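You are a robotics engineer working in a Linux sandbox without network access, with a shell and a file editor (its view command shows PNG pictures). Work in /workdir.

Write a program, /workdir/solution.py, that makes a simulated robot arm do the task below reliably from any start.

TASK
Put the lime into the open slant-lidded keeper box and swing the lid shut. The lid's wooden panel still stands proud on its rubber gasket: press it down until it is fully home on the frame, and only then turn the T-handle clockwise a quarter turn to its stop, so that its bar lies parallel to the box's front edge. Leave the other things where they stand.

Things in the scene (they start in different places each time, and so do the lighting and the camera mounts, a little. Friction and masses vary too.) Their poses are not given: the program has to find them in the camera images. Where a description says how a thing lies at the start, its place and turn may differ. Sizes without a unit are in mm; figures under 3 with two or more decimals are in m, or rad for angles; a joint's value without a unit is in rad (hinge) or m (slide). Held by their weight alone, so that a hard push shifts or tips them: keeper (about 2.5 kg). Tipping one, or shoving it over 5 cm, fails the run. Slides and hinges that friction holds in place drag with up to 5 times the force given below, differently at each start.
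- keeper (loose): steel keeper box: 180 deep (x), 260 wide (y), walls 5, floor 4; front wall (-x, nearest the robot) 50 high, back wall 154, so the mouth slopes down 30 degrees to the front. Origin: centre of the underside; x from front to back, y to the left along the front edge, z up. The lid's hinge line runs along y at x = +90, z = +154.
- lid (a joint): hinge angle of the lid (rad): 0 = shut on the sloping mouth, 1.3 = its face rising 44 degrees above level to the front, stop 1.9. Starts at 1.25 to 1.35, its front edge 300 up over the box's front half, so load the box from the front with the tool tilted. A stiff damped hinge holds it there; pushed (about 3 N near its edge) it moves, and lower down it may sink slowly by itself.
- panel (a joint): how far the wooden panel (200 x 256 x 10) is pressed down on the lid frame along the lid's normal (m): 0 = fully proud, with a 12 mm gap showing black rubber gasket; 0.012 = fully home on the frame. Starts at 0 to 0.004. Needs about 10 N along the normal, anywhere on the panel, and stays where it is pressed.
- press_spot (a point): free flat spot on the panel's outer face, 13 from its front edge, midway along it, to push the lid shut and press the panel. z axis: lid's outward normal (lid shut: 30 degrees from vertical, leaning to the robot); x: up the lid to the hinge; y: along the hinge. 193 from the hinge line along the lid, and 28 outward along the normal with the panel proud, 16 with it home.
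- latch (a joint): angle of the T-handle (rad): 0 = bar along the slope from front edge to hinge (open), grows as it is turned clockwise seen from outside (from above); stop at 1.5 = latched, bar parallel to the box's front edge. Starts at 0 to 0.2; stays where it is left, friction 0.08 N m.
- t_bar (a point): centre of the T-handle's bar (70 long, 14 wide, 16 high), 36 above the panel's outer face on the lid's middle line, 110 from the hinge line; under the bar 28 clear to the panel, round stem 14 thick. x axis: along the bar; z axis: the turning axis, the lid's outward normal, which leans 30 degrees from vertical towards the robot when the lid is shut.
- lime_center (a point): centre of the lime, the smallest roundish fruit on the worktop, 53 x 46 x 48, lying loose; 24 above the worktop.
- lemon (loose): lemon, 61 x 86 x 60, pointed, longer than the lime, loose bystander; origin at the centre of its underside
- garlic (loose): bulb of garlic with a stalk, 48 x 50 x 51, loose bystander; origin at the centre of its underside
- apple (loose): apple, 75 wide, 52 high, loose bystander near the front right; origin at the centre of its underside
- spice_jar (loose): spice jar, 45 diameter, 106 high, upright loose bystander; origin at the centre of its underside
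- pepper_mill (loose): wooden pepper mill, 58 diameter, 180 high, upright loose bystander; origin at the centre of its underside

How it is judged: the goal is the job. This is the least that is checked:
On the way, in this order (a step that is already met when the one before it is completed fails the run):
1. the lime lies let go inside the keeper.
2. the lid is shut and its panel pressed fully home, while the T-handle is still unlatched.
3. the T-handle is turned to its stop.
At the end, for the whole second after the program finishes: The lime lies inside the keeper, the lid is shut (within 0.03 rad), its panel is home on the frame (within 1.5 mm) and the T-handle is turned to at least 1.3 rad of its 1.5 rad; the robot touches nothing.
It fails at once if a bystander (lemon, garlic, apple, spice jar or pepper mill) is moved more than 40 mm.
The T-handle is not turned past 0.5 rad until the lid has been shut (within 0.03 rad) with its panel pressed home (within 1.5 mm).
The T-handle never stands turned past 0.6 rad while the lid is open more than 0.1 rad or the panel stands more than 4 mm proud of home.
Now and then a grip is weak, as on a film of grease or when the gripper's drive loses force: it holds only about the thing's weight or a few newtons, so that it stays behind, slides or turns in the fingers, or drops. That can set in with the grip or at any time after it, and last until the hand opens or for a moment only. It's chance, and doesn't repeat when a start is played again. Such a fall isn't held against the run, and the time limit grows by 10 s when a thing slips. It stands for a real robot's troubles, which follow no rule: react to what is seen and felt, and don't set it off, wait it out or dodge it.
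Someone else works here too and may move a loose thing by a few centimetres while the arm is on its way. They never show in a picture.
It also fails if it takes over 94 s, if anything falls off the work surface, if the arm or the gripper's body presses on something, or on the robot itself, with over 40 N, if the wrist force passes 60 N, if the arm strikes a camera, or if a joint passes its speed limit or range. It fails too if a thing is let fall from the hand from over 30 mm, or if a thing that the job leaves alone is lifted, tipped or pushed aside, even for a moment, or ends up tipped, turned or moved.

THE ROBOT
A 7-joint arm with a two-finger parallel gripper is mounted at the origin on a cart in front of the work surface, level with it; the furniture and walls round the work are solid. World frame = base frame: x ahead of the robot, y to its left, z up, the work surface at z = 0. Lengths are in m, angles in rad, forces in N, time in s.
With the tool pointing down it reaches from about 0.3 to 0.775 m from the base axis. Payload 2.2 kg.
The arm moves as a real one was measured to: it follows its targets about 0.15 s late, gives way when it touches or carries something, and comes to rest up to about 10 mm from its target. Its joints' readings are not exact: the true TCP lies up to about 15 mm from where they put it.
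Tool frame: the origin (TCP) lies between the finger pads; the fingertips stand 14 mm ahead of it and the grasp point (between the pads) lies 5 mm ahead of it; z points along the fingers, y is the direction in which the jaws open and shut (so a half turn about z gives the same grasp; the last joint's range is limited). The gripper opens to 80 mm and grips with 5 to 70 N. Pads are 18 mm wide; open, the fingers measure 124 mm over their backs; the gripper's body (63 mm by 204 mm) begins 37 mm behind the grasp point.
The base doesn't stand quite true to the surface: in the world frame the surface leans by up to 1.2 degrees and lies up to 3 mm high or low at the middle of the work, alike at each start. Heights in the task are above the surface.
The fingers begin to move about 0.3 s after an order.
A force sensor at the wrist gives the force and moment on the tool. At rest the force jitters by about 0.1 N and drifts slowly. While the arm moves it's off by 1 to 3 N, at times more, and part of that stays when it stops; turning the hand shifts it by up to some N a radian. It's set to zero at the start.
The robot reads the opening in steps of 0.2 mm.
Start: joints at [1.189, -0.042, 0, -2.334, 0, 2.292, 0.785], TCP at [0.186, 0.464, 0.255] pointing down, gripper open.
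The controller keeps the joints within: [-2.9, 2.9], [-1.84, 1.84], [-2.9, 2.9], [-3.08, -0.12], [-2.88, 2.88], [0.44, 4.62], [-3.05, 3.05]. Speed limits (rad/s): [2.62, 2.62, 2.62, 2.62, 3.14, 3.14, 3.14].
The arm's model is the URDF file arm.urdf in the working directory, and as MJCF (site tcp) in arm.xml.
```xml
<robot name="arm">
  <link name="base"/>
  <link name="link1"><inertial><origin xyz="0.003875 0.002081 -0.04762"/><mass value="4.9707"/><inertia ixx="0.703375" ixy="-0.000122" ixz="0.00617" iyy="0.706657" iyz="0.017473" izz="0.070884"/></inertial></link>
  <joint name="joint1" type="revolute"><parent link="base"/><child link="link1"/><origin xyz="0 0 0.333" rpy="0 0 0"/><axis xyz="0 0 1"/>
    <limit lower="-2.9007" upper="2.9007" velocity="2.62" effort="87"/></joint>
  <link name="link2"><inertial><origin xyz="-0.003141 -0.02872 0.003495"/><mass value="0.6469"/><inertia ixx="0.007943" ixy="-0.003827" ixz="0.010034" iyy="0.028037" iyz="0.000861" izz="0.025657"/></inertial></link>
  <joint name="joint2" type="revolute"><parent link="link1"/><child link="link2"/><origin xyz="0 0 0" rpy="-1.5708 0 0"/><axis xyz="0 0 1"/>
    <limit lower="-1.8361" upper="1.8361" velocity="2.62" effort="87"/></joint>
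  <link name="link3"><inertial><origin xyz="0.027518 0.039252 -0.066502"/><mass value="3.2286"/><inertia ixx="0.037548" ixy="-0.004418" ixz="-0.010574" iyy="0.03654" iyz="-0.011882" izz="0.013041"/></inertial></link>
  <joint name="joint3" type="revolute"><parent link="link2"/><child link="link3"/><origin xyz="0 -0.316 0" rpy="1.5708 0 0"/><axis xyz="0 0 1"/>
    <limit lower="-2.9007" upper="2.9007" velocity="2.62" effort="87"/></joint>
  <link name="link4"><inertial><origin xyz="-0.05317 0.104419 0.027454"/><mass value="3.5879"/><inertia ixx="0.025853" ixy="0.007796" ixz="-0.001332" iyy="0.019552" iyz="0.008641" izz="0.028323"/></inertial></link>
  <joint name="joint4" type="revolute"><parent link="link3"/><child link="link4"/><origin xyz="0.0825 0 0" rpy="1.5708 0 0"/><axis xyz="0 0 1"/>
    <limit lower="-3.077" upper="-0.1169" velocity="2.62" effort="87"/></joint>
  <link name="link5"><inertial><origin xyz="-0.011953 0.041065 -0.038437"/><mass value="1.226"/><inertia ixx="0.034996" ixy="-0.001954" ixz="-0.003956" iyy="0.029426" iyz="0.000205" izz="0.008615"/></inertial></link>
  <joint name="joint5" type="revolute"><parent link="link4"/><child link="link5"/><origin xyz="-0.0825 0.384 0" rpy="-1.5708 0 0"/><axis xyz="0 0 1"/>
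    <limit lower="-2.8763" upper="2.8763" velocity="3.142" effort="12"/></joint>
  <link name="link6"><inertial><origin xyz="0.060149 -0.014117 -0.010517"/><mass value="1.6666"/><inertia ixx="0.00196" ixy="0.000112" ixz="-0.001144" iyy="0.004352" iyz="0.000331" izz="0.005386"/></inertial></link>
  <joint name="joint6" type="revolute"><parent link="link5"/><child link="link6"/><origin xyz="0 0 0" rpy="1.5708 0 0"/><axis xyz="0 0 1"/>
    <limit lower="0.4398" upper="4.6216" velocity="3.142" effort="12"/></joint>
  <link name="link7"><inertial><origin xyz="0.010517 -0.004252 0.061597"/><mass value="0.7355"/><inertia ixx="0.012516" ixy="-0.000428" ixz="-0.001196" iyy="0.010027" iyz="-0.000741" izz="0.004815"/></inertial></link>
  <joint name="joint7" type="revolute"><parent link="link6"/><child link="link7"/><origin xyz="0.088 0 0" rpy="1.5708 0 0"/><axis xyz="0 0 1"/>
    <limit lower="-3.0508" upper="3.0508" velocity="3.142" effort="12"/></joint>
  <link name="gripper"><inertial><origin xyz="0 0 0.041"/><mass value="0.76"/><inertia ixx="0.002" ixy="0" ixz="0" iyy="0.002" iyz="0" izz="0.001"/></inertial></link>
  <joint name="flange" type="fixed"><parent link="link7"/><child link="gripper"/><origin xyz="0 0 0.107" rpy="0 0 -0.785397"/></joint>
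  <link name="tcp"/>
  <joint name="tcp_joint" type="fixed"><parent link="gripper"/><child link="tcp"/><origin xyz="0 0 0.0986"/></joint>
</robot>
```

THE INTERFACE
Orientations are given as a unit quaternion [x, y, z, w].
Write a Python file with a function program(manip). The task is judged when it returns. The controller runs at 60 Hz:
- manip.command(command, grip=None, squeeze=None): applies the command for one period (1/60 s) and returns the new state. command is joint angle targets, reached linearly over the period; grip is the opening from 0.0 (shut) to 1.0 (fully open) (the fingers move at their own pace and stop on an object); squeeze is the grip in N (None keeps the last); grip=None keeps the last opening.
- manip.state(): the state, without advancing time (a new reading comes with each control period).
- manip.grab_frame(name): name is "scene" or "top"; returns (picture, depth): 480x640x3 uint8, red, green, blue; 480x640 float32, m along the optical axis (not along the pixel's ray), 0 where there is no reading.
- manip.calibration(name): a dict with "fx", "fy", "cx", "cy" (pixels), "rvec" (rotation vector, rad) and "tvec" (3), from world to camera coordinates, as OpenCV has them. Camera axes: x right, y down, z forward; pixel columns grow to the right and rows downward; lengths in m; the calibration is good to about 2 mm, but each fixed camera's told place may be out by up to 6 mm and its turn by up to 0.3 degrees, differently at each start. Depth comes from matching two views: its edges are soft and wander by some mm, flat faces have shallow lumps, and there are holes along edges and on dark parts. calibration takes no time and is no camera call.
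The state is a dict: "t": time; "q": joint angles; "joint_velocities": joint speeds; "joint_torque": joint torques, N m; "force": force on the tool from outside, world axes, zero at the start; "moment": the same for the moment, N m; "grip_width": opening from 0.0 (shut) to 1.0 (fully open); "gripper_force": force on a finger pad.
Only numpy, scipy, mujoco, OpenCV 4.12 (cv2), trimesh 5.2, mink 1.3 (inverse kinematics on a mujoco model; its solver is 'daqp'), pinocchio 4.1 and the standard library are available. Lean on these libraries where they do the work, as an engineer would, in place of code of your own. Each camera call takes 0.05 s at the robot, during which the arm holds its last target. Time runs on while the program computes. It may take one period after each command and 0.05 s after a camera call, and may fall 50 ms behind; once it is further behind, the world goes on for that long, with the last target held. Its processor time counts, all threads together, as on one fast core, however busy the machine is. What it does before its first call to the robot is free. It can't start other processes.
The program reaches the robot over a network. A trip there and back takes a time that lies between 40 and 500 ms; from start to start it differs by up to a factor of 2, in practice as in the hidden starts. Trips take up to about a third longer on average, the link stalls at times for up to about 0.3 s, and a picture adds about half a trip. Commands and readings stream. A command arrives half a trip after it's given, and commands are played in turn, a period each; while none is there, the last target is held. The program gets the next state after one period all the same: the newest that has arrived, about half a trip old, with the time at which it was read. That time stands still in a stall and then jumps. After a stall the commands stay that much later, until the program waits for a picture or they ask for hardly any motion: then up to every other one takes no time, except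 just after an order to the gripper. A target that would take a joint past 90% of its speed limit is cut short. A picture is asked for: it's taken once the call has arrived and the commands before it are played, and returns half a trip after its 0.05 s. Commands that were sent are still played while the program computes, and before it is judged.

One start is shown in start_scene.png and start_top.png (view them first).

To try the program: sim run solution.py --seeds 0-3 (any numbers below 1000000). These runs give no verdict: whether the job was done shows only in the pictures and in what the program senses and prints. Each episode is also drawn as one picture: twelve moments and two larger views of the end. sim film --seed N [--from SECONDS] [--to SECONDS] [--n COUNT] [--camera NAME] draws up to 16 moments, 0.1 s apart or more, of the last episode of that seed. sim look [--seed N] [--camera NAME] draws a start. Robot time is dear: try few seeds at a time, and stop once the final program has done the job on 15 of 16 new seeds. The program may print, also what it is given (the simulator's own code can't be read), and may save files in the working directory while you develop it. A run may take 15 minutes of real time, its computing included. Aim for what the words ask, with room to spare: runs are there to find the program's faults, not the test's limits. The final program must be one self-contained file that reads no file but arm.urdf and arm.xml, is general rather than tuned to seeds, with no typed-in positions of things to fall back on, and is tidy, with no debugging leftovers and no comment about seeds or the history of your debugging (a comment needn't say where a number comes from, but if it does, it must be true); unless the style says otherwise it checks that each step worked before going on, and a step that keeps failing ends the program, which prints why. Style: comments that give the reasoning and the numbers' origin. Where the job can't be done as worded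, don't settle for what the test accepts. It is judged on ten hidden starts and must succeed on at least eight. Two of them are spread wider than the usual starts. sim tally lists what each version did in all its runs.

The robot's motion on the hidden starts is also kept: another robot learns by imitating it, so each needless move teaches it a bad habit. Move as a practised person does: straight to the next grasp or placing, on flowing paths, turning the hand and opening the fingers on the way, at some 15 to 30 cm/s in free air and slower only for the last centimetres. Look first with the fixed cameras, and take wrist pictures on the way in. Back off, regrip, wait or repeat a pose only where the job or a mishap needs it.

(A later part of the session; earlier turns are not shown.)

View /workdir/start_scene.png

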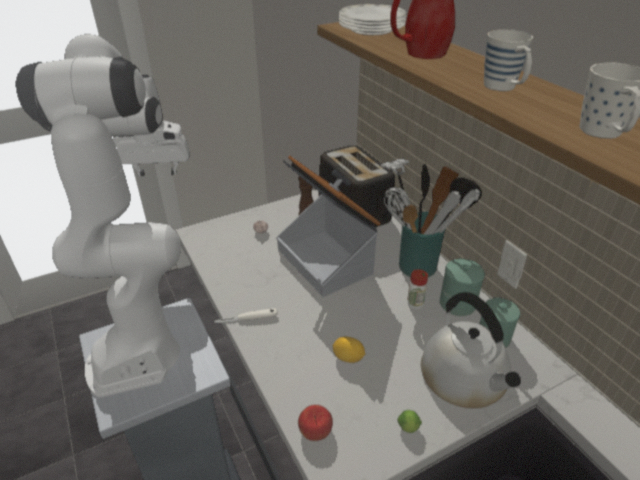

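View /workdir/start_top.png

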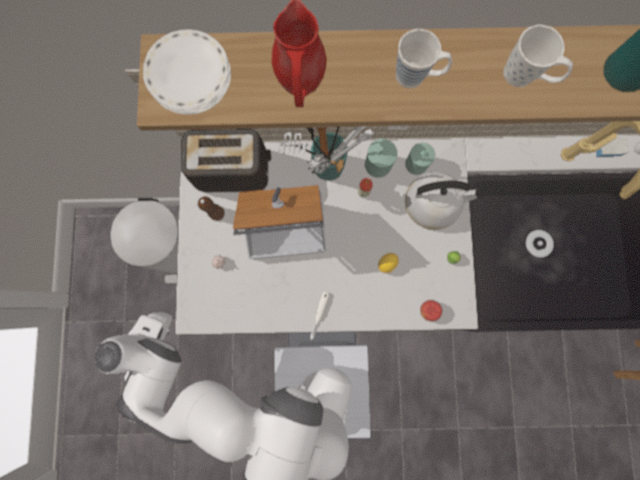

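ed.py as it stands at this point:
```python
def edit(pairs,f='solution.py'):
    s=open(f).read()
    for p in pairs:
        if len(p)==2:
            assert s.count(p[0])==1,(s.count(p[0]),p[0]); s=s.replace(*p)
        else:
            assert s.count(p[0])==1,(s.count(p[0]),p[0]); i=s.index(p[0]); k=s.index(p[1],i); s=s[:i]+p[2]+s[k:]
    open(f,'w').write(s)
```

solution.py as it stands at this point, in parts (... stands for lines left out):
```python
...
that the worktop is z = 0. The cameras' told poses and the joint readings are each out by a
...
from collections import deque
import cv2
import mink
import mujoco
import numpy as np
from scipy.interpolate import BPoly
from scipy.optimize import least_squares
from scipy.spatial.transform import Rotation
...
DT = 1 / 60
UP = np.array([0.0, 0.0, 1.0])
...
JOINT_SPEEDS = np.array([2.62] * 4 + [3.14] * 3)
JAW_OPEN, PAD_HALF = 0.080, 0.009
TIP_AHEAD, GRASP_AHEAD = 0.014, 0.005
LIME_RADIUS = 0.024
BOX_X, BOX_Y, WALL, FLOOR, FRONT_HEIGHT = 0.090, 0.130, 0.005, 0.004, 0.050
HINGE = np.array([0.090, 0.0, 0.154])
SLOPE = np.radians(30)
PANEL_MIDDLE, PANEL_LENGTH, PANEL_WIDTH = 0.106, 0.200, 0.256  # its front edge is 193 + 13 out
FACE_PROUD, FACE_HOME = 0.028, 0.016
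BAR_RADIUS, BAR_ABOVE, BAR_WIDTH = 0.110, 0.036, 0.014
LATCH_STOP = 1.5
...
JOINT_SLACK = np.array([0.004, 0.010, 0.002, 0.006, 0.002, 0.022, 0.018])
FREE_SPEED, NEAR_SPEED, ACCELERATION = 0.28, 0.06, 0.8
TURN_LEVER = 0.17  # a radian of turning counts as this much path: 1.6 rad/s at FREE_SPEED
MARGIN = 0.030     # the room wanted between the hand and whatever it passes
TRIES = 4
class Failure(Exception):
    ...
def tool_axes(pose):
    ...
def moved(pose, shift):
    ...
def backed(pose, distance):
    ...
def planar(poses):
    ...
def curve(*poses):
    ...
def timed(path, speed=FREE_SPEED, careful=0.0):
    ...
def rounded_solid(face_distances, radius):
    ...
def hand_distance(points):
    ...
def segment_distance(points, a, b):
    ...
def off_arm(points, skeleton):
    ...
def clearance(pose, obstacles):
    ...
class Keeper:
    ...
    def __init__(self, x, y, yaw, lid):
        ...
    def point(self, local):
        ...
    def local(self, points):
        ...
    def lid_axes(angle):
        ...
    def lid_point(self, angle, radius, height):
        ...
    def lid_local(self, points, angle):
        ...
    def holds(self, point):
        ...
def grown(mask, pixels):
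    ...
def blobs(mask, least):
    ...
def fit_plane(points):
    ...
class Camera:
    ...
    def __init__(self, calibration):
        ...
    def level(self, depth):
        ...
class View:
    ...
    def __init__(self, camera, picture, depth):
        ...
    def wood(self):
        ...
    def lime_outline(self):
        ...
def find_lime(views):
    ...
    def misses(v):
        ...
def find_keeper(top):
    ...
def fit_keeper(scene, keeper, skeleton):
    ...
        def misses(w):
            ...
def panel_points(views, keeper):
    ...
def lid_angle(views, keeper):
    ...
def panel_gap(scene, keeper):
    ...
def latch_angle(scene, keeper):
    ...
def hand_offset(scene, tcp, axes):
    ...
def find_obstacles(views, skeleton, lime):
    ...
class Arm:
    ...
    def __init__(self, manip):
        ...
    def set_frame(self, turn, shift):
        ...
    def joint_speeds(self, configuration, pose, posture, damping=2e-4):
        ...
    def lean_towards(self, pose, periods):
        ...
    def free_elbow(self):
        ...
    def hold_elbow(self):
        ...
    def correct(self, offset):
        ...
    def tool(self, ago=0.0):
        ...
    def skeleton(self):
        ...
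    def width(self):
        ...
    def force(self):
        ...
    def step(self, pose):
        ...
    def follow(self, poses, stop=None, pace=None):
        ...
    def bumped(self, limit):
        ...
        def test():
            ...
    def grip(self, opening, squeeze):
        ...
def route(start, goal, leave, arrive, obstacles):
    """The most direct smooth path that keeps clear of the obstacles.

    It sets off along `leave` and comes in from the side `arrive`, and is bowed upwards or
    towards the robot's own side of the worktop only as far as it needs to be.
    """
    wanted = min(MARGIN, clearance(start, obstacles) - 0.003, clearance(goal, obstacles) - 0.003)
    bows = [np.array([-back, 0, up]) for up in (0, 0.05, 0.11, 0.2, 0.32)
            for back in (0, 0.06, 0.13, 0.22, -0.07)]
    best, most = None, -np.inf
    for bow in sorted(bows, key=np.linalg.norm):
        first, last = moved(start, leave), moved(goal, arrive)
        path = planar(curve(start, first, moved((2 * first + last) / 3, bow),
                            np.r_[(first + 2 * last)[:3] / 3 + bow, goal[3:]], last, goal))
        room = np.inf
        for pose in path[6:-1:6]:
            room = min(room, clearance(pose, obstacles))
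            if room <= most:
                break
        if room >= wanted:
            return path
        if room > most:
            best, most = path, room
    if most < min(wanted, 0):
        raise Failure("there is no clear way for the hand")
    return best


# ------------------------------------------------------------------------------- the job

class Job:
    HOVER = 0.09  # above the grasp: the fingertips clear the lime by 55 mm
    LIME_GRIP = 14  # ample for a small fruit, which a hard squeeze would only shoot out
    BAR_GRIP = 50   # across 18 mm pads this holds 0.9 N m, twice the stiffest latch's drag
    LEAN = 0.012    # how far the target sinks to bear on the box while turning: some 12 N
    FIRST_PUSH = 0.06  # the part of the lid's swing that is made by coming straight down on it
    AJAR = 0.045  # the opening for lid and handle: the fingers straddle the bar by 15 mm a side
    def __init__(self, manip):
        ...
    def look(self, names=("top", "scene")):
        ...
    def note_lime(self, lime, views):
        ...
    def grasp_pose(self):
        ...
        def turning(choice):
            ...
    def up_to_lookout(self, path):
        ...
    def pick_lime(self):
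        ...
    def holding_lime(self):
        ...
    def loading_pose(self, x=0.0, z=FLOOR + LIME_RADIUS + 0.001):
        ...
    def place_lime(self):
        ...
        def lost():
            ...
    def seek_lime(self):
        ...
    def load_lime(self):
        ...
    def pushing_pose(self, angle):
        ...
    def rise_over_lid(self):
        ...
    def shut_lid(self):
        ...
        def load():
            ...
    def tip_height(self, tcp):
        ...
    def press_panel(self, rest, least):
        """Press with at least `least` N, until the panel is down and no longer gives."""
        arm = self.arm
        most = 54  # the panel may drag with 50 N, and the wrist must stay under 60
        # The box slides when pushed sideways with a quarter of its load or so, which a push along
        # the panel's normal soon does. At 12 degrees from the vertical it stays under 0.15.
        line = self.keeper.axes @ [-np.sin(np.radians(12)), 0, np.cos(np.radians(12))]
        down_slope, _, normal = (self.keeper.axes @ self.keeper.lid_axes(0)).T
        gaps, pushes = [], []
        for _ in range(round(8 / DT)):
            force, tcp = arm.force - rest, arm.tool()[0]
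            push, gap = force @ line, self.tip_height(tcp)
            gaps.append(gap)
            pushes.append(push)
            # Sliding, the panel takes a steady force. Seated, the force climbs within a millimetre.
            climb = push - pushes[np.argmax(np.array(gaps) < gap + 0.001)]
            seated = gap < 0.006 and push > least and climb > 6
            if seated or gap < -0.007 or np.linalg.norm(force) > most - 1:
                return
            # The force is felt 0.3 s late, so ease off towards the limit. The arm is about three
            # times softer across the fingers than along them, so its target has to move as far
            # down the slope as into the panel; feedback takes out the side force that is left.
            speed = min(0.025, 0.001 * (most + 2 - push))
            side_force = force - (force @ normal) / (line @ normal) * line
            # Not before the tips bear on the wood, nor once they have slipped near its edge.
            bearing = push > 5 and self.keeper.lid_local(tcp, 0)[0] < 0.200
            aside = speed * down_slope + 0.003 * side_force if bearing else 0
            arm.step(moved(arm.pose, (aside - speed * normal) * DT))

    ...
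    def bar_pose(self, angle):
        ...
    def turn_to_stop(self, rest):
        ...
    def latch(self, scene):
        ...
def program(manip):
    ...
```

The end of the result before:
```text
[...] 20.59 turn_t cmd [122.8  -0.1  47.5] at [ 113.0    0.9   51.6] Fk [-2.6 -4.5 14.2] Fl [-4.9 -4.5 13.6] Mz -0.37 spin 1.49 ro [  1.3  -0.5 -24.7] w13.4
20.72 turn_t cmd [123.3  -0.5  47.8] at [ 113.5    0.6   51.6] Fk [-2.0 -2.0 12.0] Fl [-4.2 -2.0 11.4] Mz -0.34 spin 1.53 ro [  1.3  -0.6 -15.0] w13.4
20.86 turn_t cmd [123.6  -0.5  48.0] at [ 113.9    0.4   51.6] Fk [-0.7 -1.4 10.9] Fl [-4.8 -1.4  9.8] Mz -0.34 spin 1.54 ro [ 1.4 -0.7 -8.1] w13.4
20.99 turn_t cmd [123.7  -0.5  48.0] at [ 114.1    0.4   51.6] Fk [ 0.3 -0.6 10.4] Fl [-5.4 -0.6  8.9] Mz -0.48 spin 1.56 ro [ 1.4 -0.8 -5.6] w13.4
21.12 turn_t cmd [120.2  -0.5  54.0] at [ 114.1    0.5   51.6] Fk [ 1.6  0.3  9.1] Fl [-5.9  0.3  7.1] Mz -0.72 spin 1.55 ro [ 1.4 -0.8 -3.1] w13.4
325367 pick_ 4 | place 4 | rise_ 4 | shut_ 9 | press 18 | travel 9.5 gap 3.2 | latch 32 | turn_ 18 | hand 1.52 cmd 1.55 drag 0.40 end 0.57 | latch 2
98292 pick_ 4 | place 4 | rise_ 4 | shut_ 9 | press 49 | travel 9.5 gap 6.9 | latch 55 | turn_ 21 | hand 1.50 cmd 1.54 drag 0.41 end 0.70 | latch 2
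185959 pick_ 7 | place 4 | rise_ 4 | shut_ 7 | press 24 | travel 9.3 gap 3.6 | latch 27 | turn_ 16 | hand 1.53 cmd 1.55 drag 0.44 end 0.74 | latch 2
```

```bash
cd /workdir; python - <<'E'
from ed import edit
edit([
('''            seated = gap < 0.006 and push > least and climb > 6
''','''            # It has 8 to 12 mm to go: either its height or the slide felt under load shows that.
            slid = gaps[np.argmax(np.array(pushes) > 6)] - gap
            seated = (gap < 0.005 or 0.006 < slid < 0.015) and push > least and climb > 6
'''),
("this holds 0.9 N m, twice the stiffest latch's drag","this holds 0.9 N m, twice the stiffest latch's drag"),
])
E
python -m pyflakes solution.py 2>/dev/null; sed -n '1,/^class Job/p' solution.py | grep -n "#\|\"\"\"" | cut -c1-150; sim run solution.py --seeds 300-307 | tee o1.txt | grep -v "drawn\|printed"
```

```text
1:"""Put the lime into the keeper, shut the lid, press its panel home, turn the T-handle.
11:"""
22:cv2.setNumThreads(1)  # the time of all threads counts, so more of them gain nothing
27:# Sizes from the task description.
35:PANEL_MIDDLE, PANEL_LENGTH, PANEL_WIDTH = 0.106, 0.200, 0.256  # its front edge is 193 + 13 out
40:# Friction leaves each joint roughly this far short of its target, going by logged moves.
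44:TURN_LEVER = 0.17  # a radian of turning counts as this much path: 1.6 rad/s at FREE_SPEED
45:MARGIN = 0.030     # the room wanted between the hand and whatever it passes
50:    """A step that cannot be made to work; the message says why."""
53:# ------------------------------------------------------------------------------ geometry
56:    """The tool's x, y and z axes as columns."""
65:    """The pose drawn back along the fingers."""
70:    """The poses with the hand rocked sideways until the fingers lie in the arm's upright plane.
74:    """
82:    """Closely spaced poses on the Bezier curve with these control poses."""
87:    """One pose per period along a path, from rest to rest, slow for the last `careful` m."""
100:    """Signed distance to the solid inside some faces, with its edges rounded."""
106:    """Signed distance from tool-frame points to the gripper's body, the wrist and its lobe.
109:    """
125:    """Which of the points are not on the robot itself."""
130:        free &= segment_distance(points, a, b) > 0.15  # the links bulge far from their joints' line
135:    """The room left at a pose: to the nearest obstacle point or to the ends of the arm's reach."""
136:    # Joint 6 lies 206 mm up the tool and 88 mm towards the base (arm.urdf). The elbow's
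137:    # range holds it between about 0.21 and 0.72 m from the shoulder.
146:    # A held lime, counted 10 mm small so that a lying one's neighbours do not rule out its grasp.
153:    """The box's place on the worktop and its lid's angle.
156:    """
183:# ---------------------------------------------------------------------------- perception
190:    """The connected parts of a mask that have at least so many pixels, largest first."""
197:    """A point on the plane that most of the points lie on, and its upward normal."""
208:    """A fixed camera: its place and axes in the work frame, and its pixels' rays."""
219:        """Correct the pose so that the worktop comes out as z = 0; returns the turn and shift."""
221:        # Ahead of the cart, within the arm's reach and about level with its base.
231:    """One picture with its depth, as points in the work frame."""
238:        # Depth is smeared across outlines. `solid` drops the points that float in between;
239:        # `firm` also drops their neighbours, and is what shapes are fitted to.
246:        """The panel's colour: hue about 14 and saturation 125 to 160 on OpenCV's scales."""
250:        """Unit rays that graze the lime, less those where something hides it; None if unseen."""
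251:        # The lime's hue is about 40; the lemon's is below this band and the green pots' above.
254:            if np.median(self.hsv[blob][:, 0]) > 47:  # the spice jar's label, at about 52
272:    """Centre of the lying lime, as the ball that the outline rays graze; None if unseen."""
281:        # The radius is loosely held, so that a half-hidden outline still fixes the centre.
291:    """The open keeper, from the plane and the outline of its wooden panel seen from above."""
298:        # Opening the mask cuts off slim wooden things that touch the panel in the picture.
315:    """The keeper moved onto the wall faces that the scene camera sees."""
319:    # The faces: outside the front wall and the near side, inside the back wall and the far side.
323:    gates = (0.050, 0.025, 0.012, 0.007)  # the widest catches a box that somebody has moved
324:    if keeper.lid < 0.5:  # the inner faces are covered, and lid points must not pass for them
333:        # Where the arm hides the walls that face one way, hold on to what was known.
346:    """Wood-coloured points within the lid's sweep, away from the panel's edges."""
354:    """The lid's angle from its panel's points; the known one if too few of them show."""
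364:    """How far the panel's face is seen above where it lies with the lid shut and pressed home."""
372:    """The T-handle's angle on the shut lid, from the run of its bar's points; None if unseen."""
377:    # Stray depth from the fingers lies beside the bar: keep the strip that holds most points.
385:    return (angle + np.pi / 4) % np.pi - np.pi / 4  # a bar looks the same after half a turn
389:    """How far from `tcp` the hand is seen; zero if too little of it shows."""
405:    """What stands on the worktop, as points on a 1 cm grid, without the arm and the lime."""
414:    points = cells[first[count >= 3]] * cell  # lone points are noise
419:# -------------------------------------------------------------------------------- motion
422:    """Streams tool poses, given in the work frame, to the robot."""
428:        # Joints 3 and 5 are held at zero, which keeps the arm in one upright plane. At the
429:        # shut lid the tool must be square to the panel, and joint 3 is let go: the plane leans.
438:        self.turn, self.shift = np.eye(3), np.zeros(3)  # from the base frame to the work frame
439:        self.sense = np.zeros(7)  # the way each joint last moved, from -1 to 1
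443:        """Take up the work frame, and the pose that the arm stands in."""
449:        """The joint speeds that bring a configuration to the pose in one period."""
457:        """Over the coming periods, ease joint 3 to where this pose will need it."""
459:        # Solving upright first picks the shoulder's nearer solution of the two.
465:        """Let joint 3 go wherever the tool's direction needs it."""
469:        """Keep joints 3 and 5 where they are, at the price of a little sideways lean of the tool."""
474:        """Note that the hand really is `offset` from where it was thought; nothing moves."""
478:        """The TCP and the tool's axes by the joint readings, now or a moment `ago`."""
484:        """The places of joints 1 to 6, the TCP and the tool's axes."""
497:        """Command a pose for one period."""
502:        # A step that would need over 65% of a joint's speed limit is spread over more periods.
511:        """Play timed poses, at the share `pace()` of their speed.
514:        """
527:        """A test, to be called each period, for the force having changed by over `limit`."""
529:        recent = deque([rest] * 6, maxlen=6)  # 0.1 s, which evens out the jolts of free motion
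538:        """Move the fingers and wait until they have arrived or have stopped on something."""
544:            if self.state["t"] > read_at:  # a stalled link repeats its last reading
552:    """The most direct smooth path that keeps clear of the obstacles.
556:    """
579:# ------------------------------------------------------------------------------- the job
seed 300: ran (24.06 s, 0.07 s of it while the program computed)
  peaks (forces smoothed over 0.04 s; joint_speed as a share of its limit): {'wrist_N': 25.31, 'joint_speed': 0.48}; upsets: ['lime was moved 15 mm at 3.9 s']
    done: the lime is in the keeper, the panel is home and the T-handle is latched
seed 301: ran (22.28 s, 0.07 s of it while the program computed)
  peaks (forces smoothed over 0.04 s; joint_speed as a share of its limit): {'wrist_N': 22.69, 'joint_speed': 0.51}; upsets: ['lime was moved 23 mm at 3.2 s']
    done: the lime is in the keeper, the panel is home and the T-handle is latched
seed 302: ran (19.94 s, 0.22 s of it while the program computed)
  peaks (forces smoothed over 0.04 s; joint_speed as a share of its limit): {'wrist_N': 22.97, 'joint_speed': 0.49}; upsets: ['lime was moved 35 mm at 1.5 s']
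    done: the lime is in the keeper, the panel is home and the T-handle is latched
seed 303: ran (21.82 s, 0.22 s of it while the program computed)
  peaks (forces smoothed over 0.04 s; joint_speed as a share of its limit): {'wrist_N': 25.7, 'joint_speed': 0.51}
    done: the lime is in the keeper, the panel is home and the T-handle is latched
seed 304: ran (19.93 s)
  peaks (forces smoothed over 0.04 s; joint_speed as a share of its limit): {'wrist_N': 23.69, 'joint_speed': 0.49}
    done: the lime is in the keeper, the panel is home and the T-handle is latched
seed 305: ran (20.78 s, 0.07 s of it while the program computed)
  peaks (forces smoothed over 0.04 s; joint_speed as a share of its limit): {'wrist_N': 28.75, 'joint_speed': 0.51}; upsets: ['lime was moved 32 mm at 1.0 s']
    done: the lime is in the keeper, the panel is home and the T-handle is latched
seed 306: ran (25.12 s, 0.26 s of it while the program computed)
  peaks (forces smoothed over 0.04 s; joint_speed as a share of its limit): {'wrist_N': 27.32, 'joint_speed': 0.52}; upsets: ['lime was moved 31 mm at 3.2 s']
    done: the lime is in the keeper, the panel is home and the T-handle is latched
seed 307: ran (21.42 s, 0.15 s of it while the program computed)
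  peaks (forces smoothed over 0.04 s; joint_speed as a share of its limit): {'wrist_N': 28.87, 'joint_speed': 0.49}
    done: the lime is in the keeper, the panel is home and the T-handle is latched
8 run
```

```bash
cd /workdir; sim run solution.py --seeds 308-315 | tee o2.txt | grep -v "drawn\|printed"
python - <<'E'
import cv2,numpy as np,re
fs=re.findall(r'picture: (\S+)',open('o1.txt').read()+open('o2.txt').read())
T=[]
for f in fs:
    im=cv2.imread(f)
    a=cv2.resize(im[45:225,80:280],(300,270),interpolation=cv2.INTER_CUBIC);b=cv2.resize(im[765:1125,760:1160],(300,270),interpolation=cv2.INTER_AREA);c=cv2.resize(im[800:1000,150:450],(360,270))
    t=np.hstack([a,b,c]);cv2.putText(t,f[-7:-4],(5,20),0,.7,(0,0,255),2);T.append(t)
for n,k in(('a',0),('b',8)): cv2.imwrite(n+'.png',np.vstack([np.hstack(T[i:i+2]) for i in range(k,k+8,2)]))
E
sim tally | tail -25
```

View /workdir/a.png

View /workdir/b.png

```text
seed 308: ran (23.27 s, 0.18 s of it while the program computed)
  peaks (forces smoothed over 0.04 s; joint_speed as a share of its limit): {'wrist_N': 23.44, 'joint_speed': 0.49}; upsets: ['lime was moved 21 mm at 3.3 s']
    done: the lime is in the keeper, the panel is home and the T-handle is latched
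seed 309: ran (19.92 s, 0.07 s of it while the program computed)
  peaks (forces smoothed over 0.04 s; joint_speed as a share of its limit): {'wrist_N': 22.04, 'joint_speed': 0.51}
    done: the lime is in the keeper, the panel is home and the T-handle is latched
seed 310: ran (20.12 s, 0.07 s of it while the program computed)
  peaks (forces smoothed over 0.04 s; joint_speed as a share of its limit): {'wrist_N': 23.27, 'joint_speed': 0.49}
    done: the lime is in the keeper, the panel is home and the T-handle is latched
seed 311: ran (21.71 s, 0.06 s of it while the program computed)
  peaks (forces smoothed over 0.04 s; joint_speed as a share of its limit): {'wrist_N': 22.33, 'joint_speed': 0.51}
    done: the lime is in the keeper, the panel is home and the T-handle is latched
seed 312: ran (26.42 s, 0.11 s of it while the program computed)
  peaks (forces smoothed over 0.04 s; joint_speed as a share of its limit): {'wrist_N': 26.99, 'joint_speed': 0.53}; upsets: ['lime was moved 31 mm at 1.8 s']
    the lime is not in the keeper: looking for it
    done: the lime is in the keeper, the panel is home and the T-handle is latched
seed 313: ran (22.41 s, 0.07 s of it while the program computed)
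  peaks (forces smoothed over 0.04 s; joint_speed as a share of its limit): {'wrist_N': 23.98, 'joint_speed': 0.49}; upsets: ['lime was moved 16 mm at 2.9 s']
    done: the lime is in the keeper, the panel is home and the T-handle is latched
seed 314: ran (22.16 s, 0.12 s of it while the program computed)
  peaks (forces smoothed over 0.04 s; joint_speed as a share of its limit): {'wrist_N': 22.52, 'joint_speed': 0.48}; upsets: ['lime was moved 18 mm at 3.2 s']
    done: the lime is in the keeper, the panel is home and the T-handle is latched
seed 315: ran (22.77 s, 0.12 s of it while the program computed)
  peaks (forces smoothed over 0.04 s; joint_speed as a share of its limit): {'wrist_N': 21.84, 'joint_speed': 0.48}
    done: the lime is in the keeper, the panel is home and the T-handle is latched
8 run
versions 1-5: 18 runs
version 6, dev.py: 1 runs, on seeds 1; peak wrist force 53 N, highest fall 1 mm, largest shift of a thing to be left alone 0 mm
version 7, dev.py: 4 runs, on seeds 4-7; peak wrist force 54 N, highest fall 1 mm, largest shift of a thing to be left alone 0 mm
version 8, dev.py: 4 runs, on seeds 12-15; peak wrist force 30 N, highest fall 1 mm, largest shift of a thing to be left alone 0 mm
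version 9, drop.py: 3 runs, on seeds 2,4,6; peak wrist force 28 N, highest fall 68 mm, largest shift of a thing to be left alone 81 mm
version 10, drop.py: 3 runs, on seeds 2,6-7; peak wrist force 35 N, highest fall 55 mm, largest shift of a thing to be left alone 4 mm
version 11, dev.py: 6 runs, on seeds 16-21; peak wrist force 40 N, highest fall 5 mm, largest shift of a thing to be left alone 0 mm
version 12, solution.py: 8 runs, on seeds 100-107; peak wrist force 32 N, highest fall 1 mm, largest shift of a thing to be left alone 0 mm
version 13, dev.py: 1 runs, on seeds 102; peak wrist force 3 N, highest fall 0 mm, largest shift of a thing to be left alone 0 mm
version 14, solution.py: 9 runs, on seeds 102,200-207; peak wrist force 38 N, highest fall 1 mm, largest shift of a thing to be left alone 0 mm
version 15, dev.py: 2 runs, on seeds 200,203; peak wrist force 31 N, highest fall 2 mm, largest shift of a thing to be left alone 0 mm
version 16, dev.py: 3 runs, on seeds 20,200,203; peak wrist force 54 N, highest fall 1 mm, largest shift of a thing to be left alone 0 mm
version 17, solution.py as it stands: 16 runs, on seeds 300-315; peak wrist force 29 N, highest fall 1 mm, largest shift of a thing to be left alone 0 mm
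```

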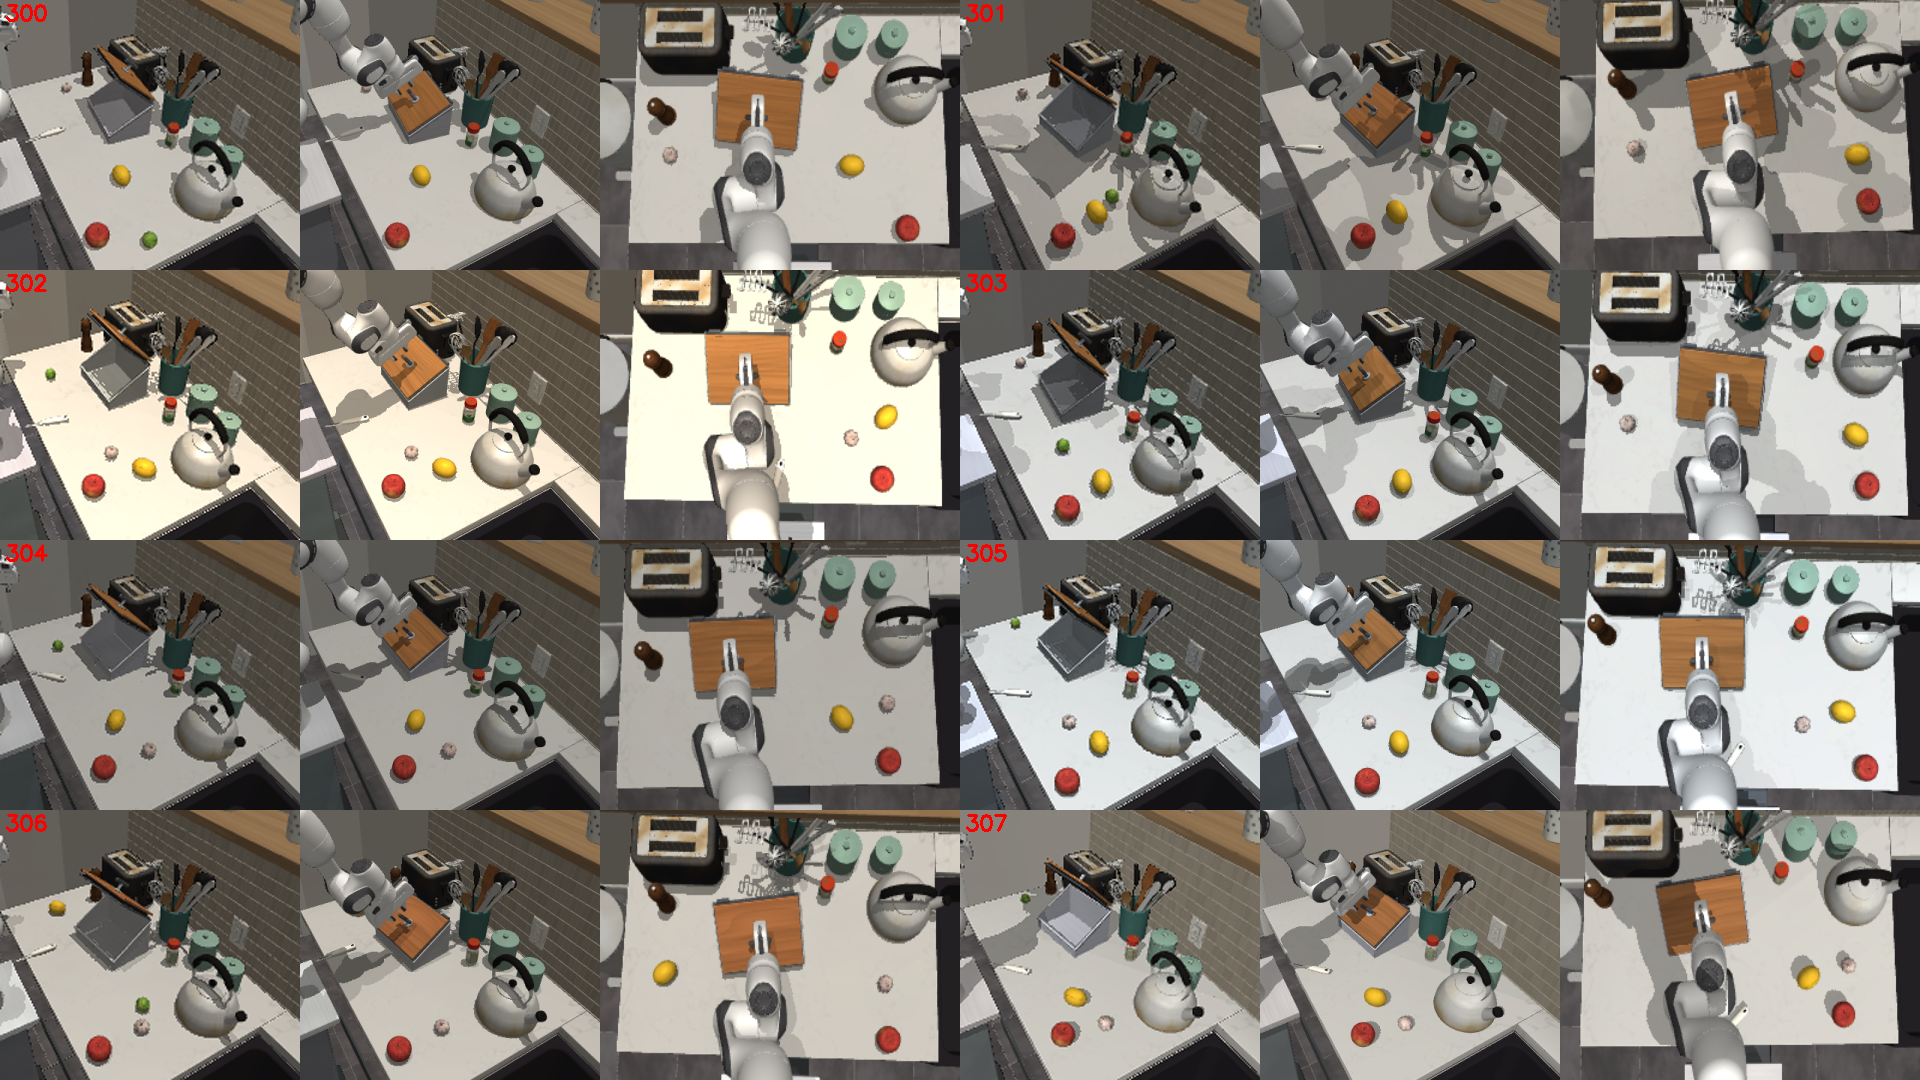

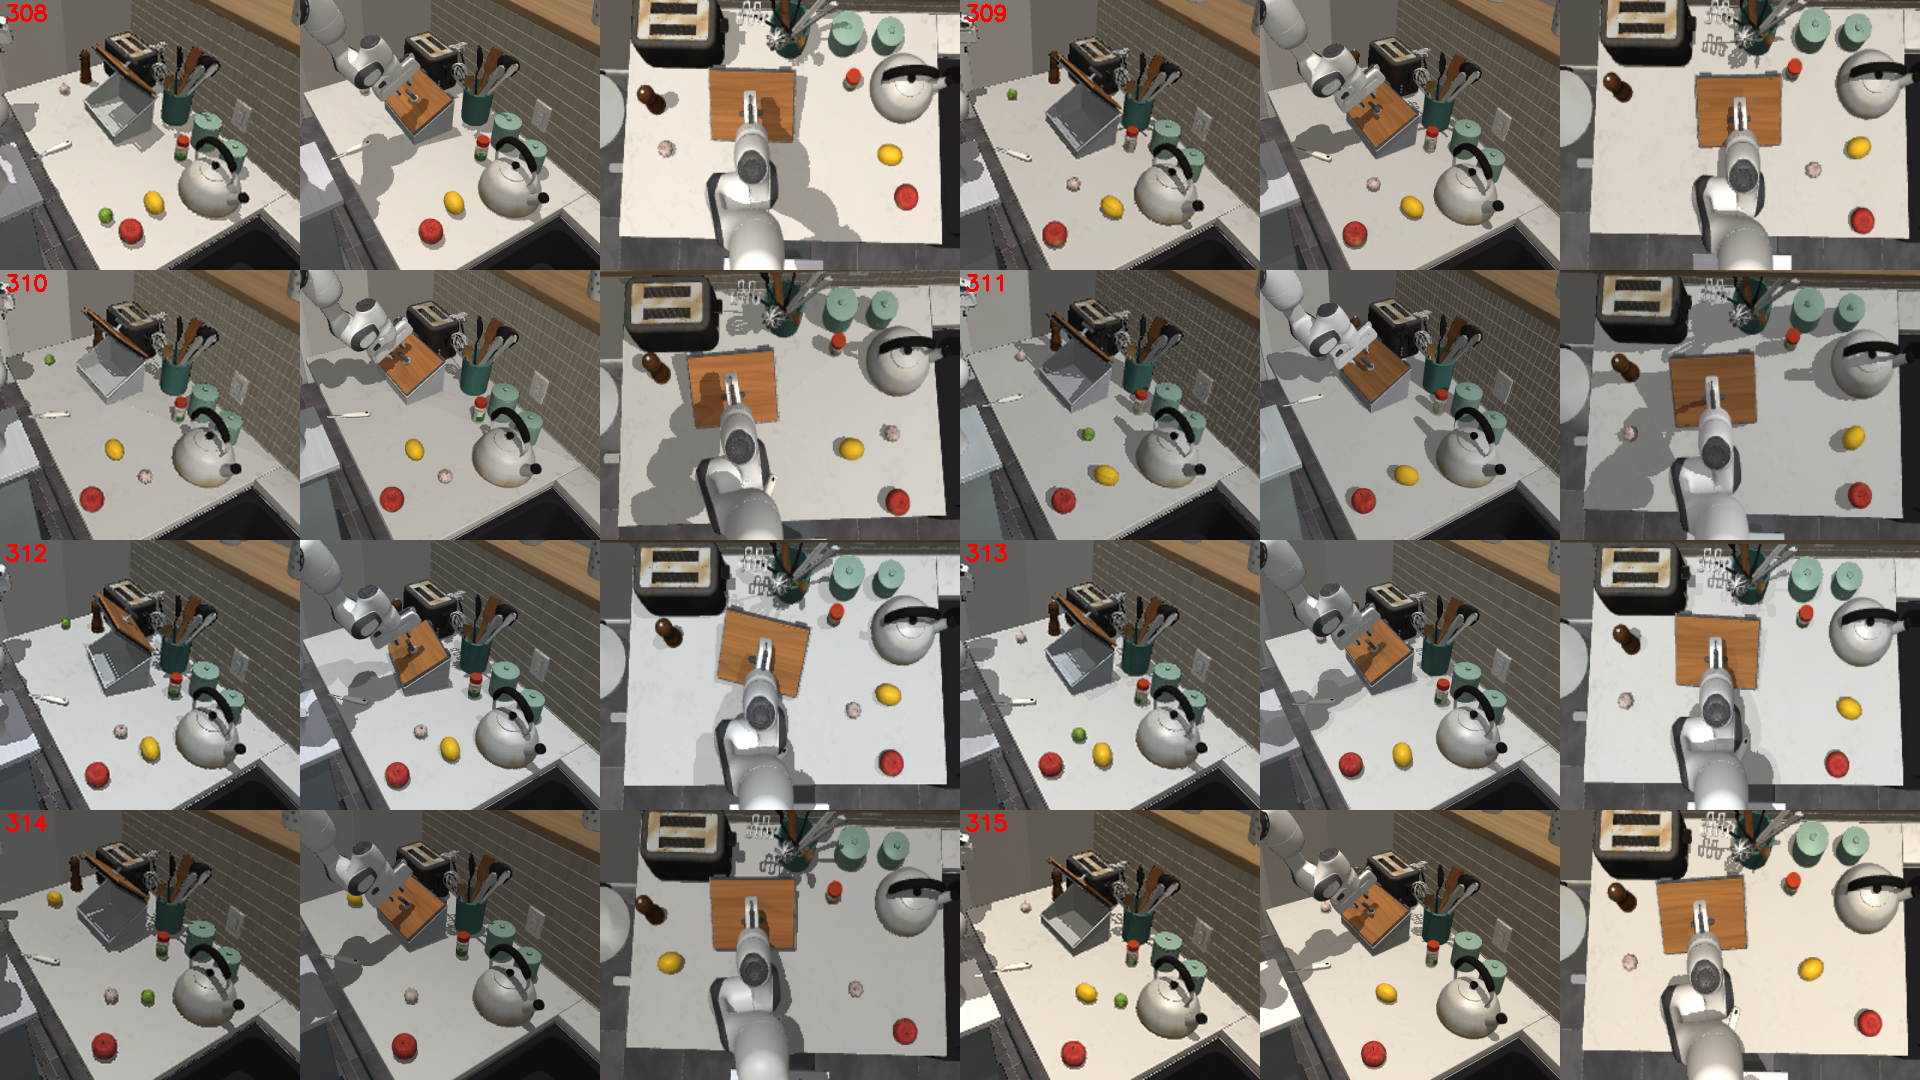

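```bash
cd /workdir; f=$(sim film --seed 312 --from 1.6 --to 7.1 --n 12 | awk '{print $2}'); python - <<E
import cv2,numpy as np
im=cv2.imread('$f');x,y=100,58
t=[cv2.resize(im[r*225+y:r*225+y+56,c*300+x:c*300+x+56],(300,300),interpolation=cv2.INTER_CUBIC) for r in range(3) for c in range(4)]
cv2.imwrite('b.png',np.vstack([np.hstack(t[:6]),np.hstack(t[6:])]))
E
mkdir -p dev; mv an*.py cap*.py dev.py drop.py ed.py fithand.py lg.py mk.py off*.py sm.py ut.py v.py tail.txt o*.txt data a.png dev/; grep -n -i "seed\|pickle\|open(" solution.py; ls
```

View /workdir/b.png

```text
arm.urdf
arm.xml
b.png
dev
pics
solution.py
start_scene.png
start_top.png
```

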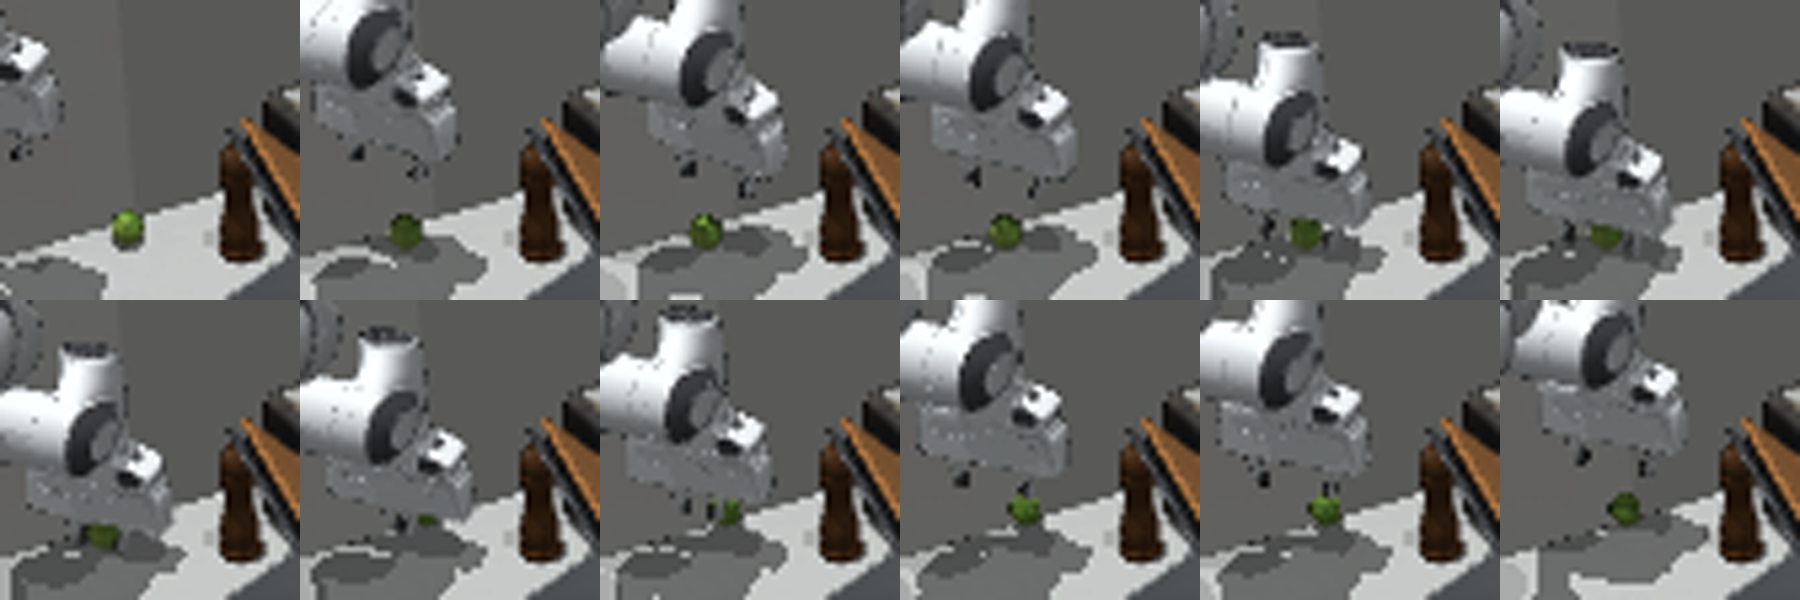

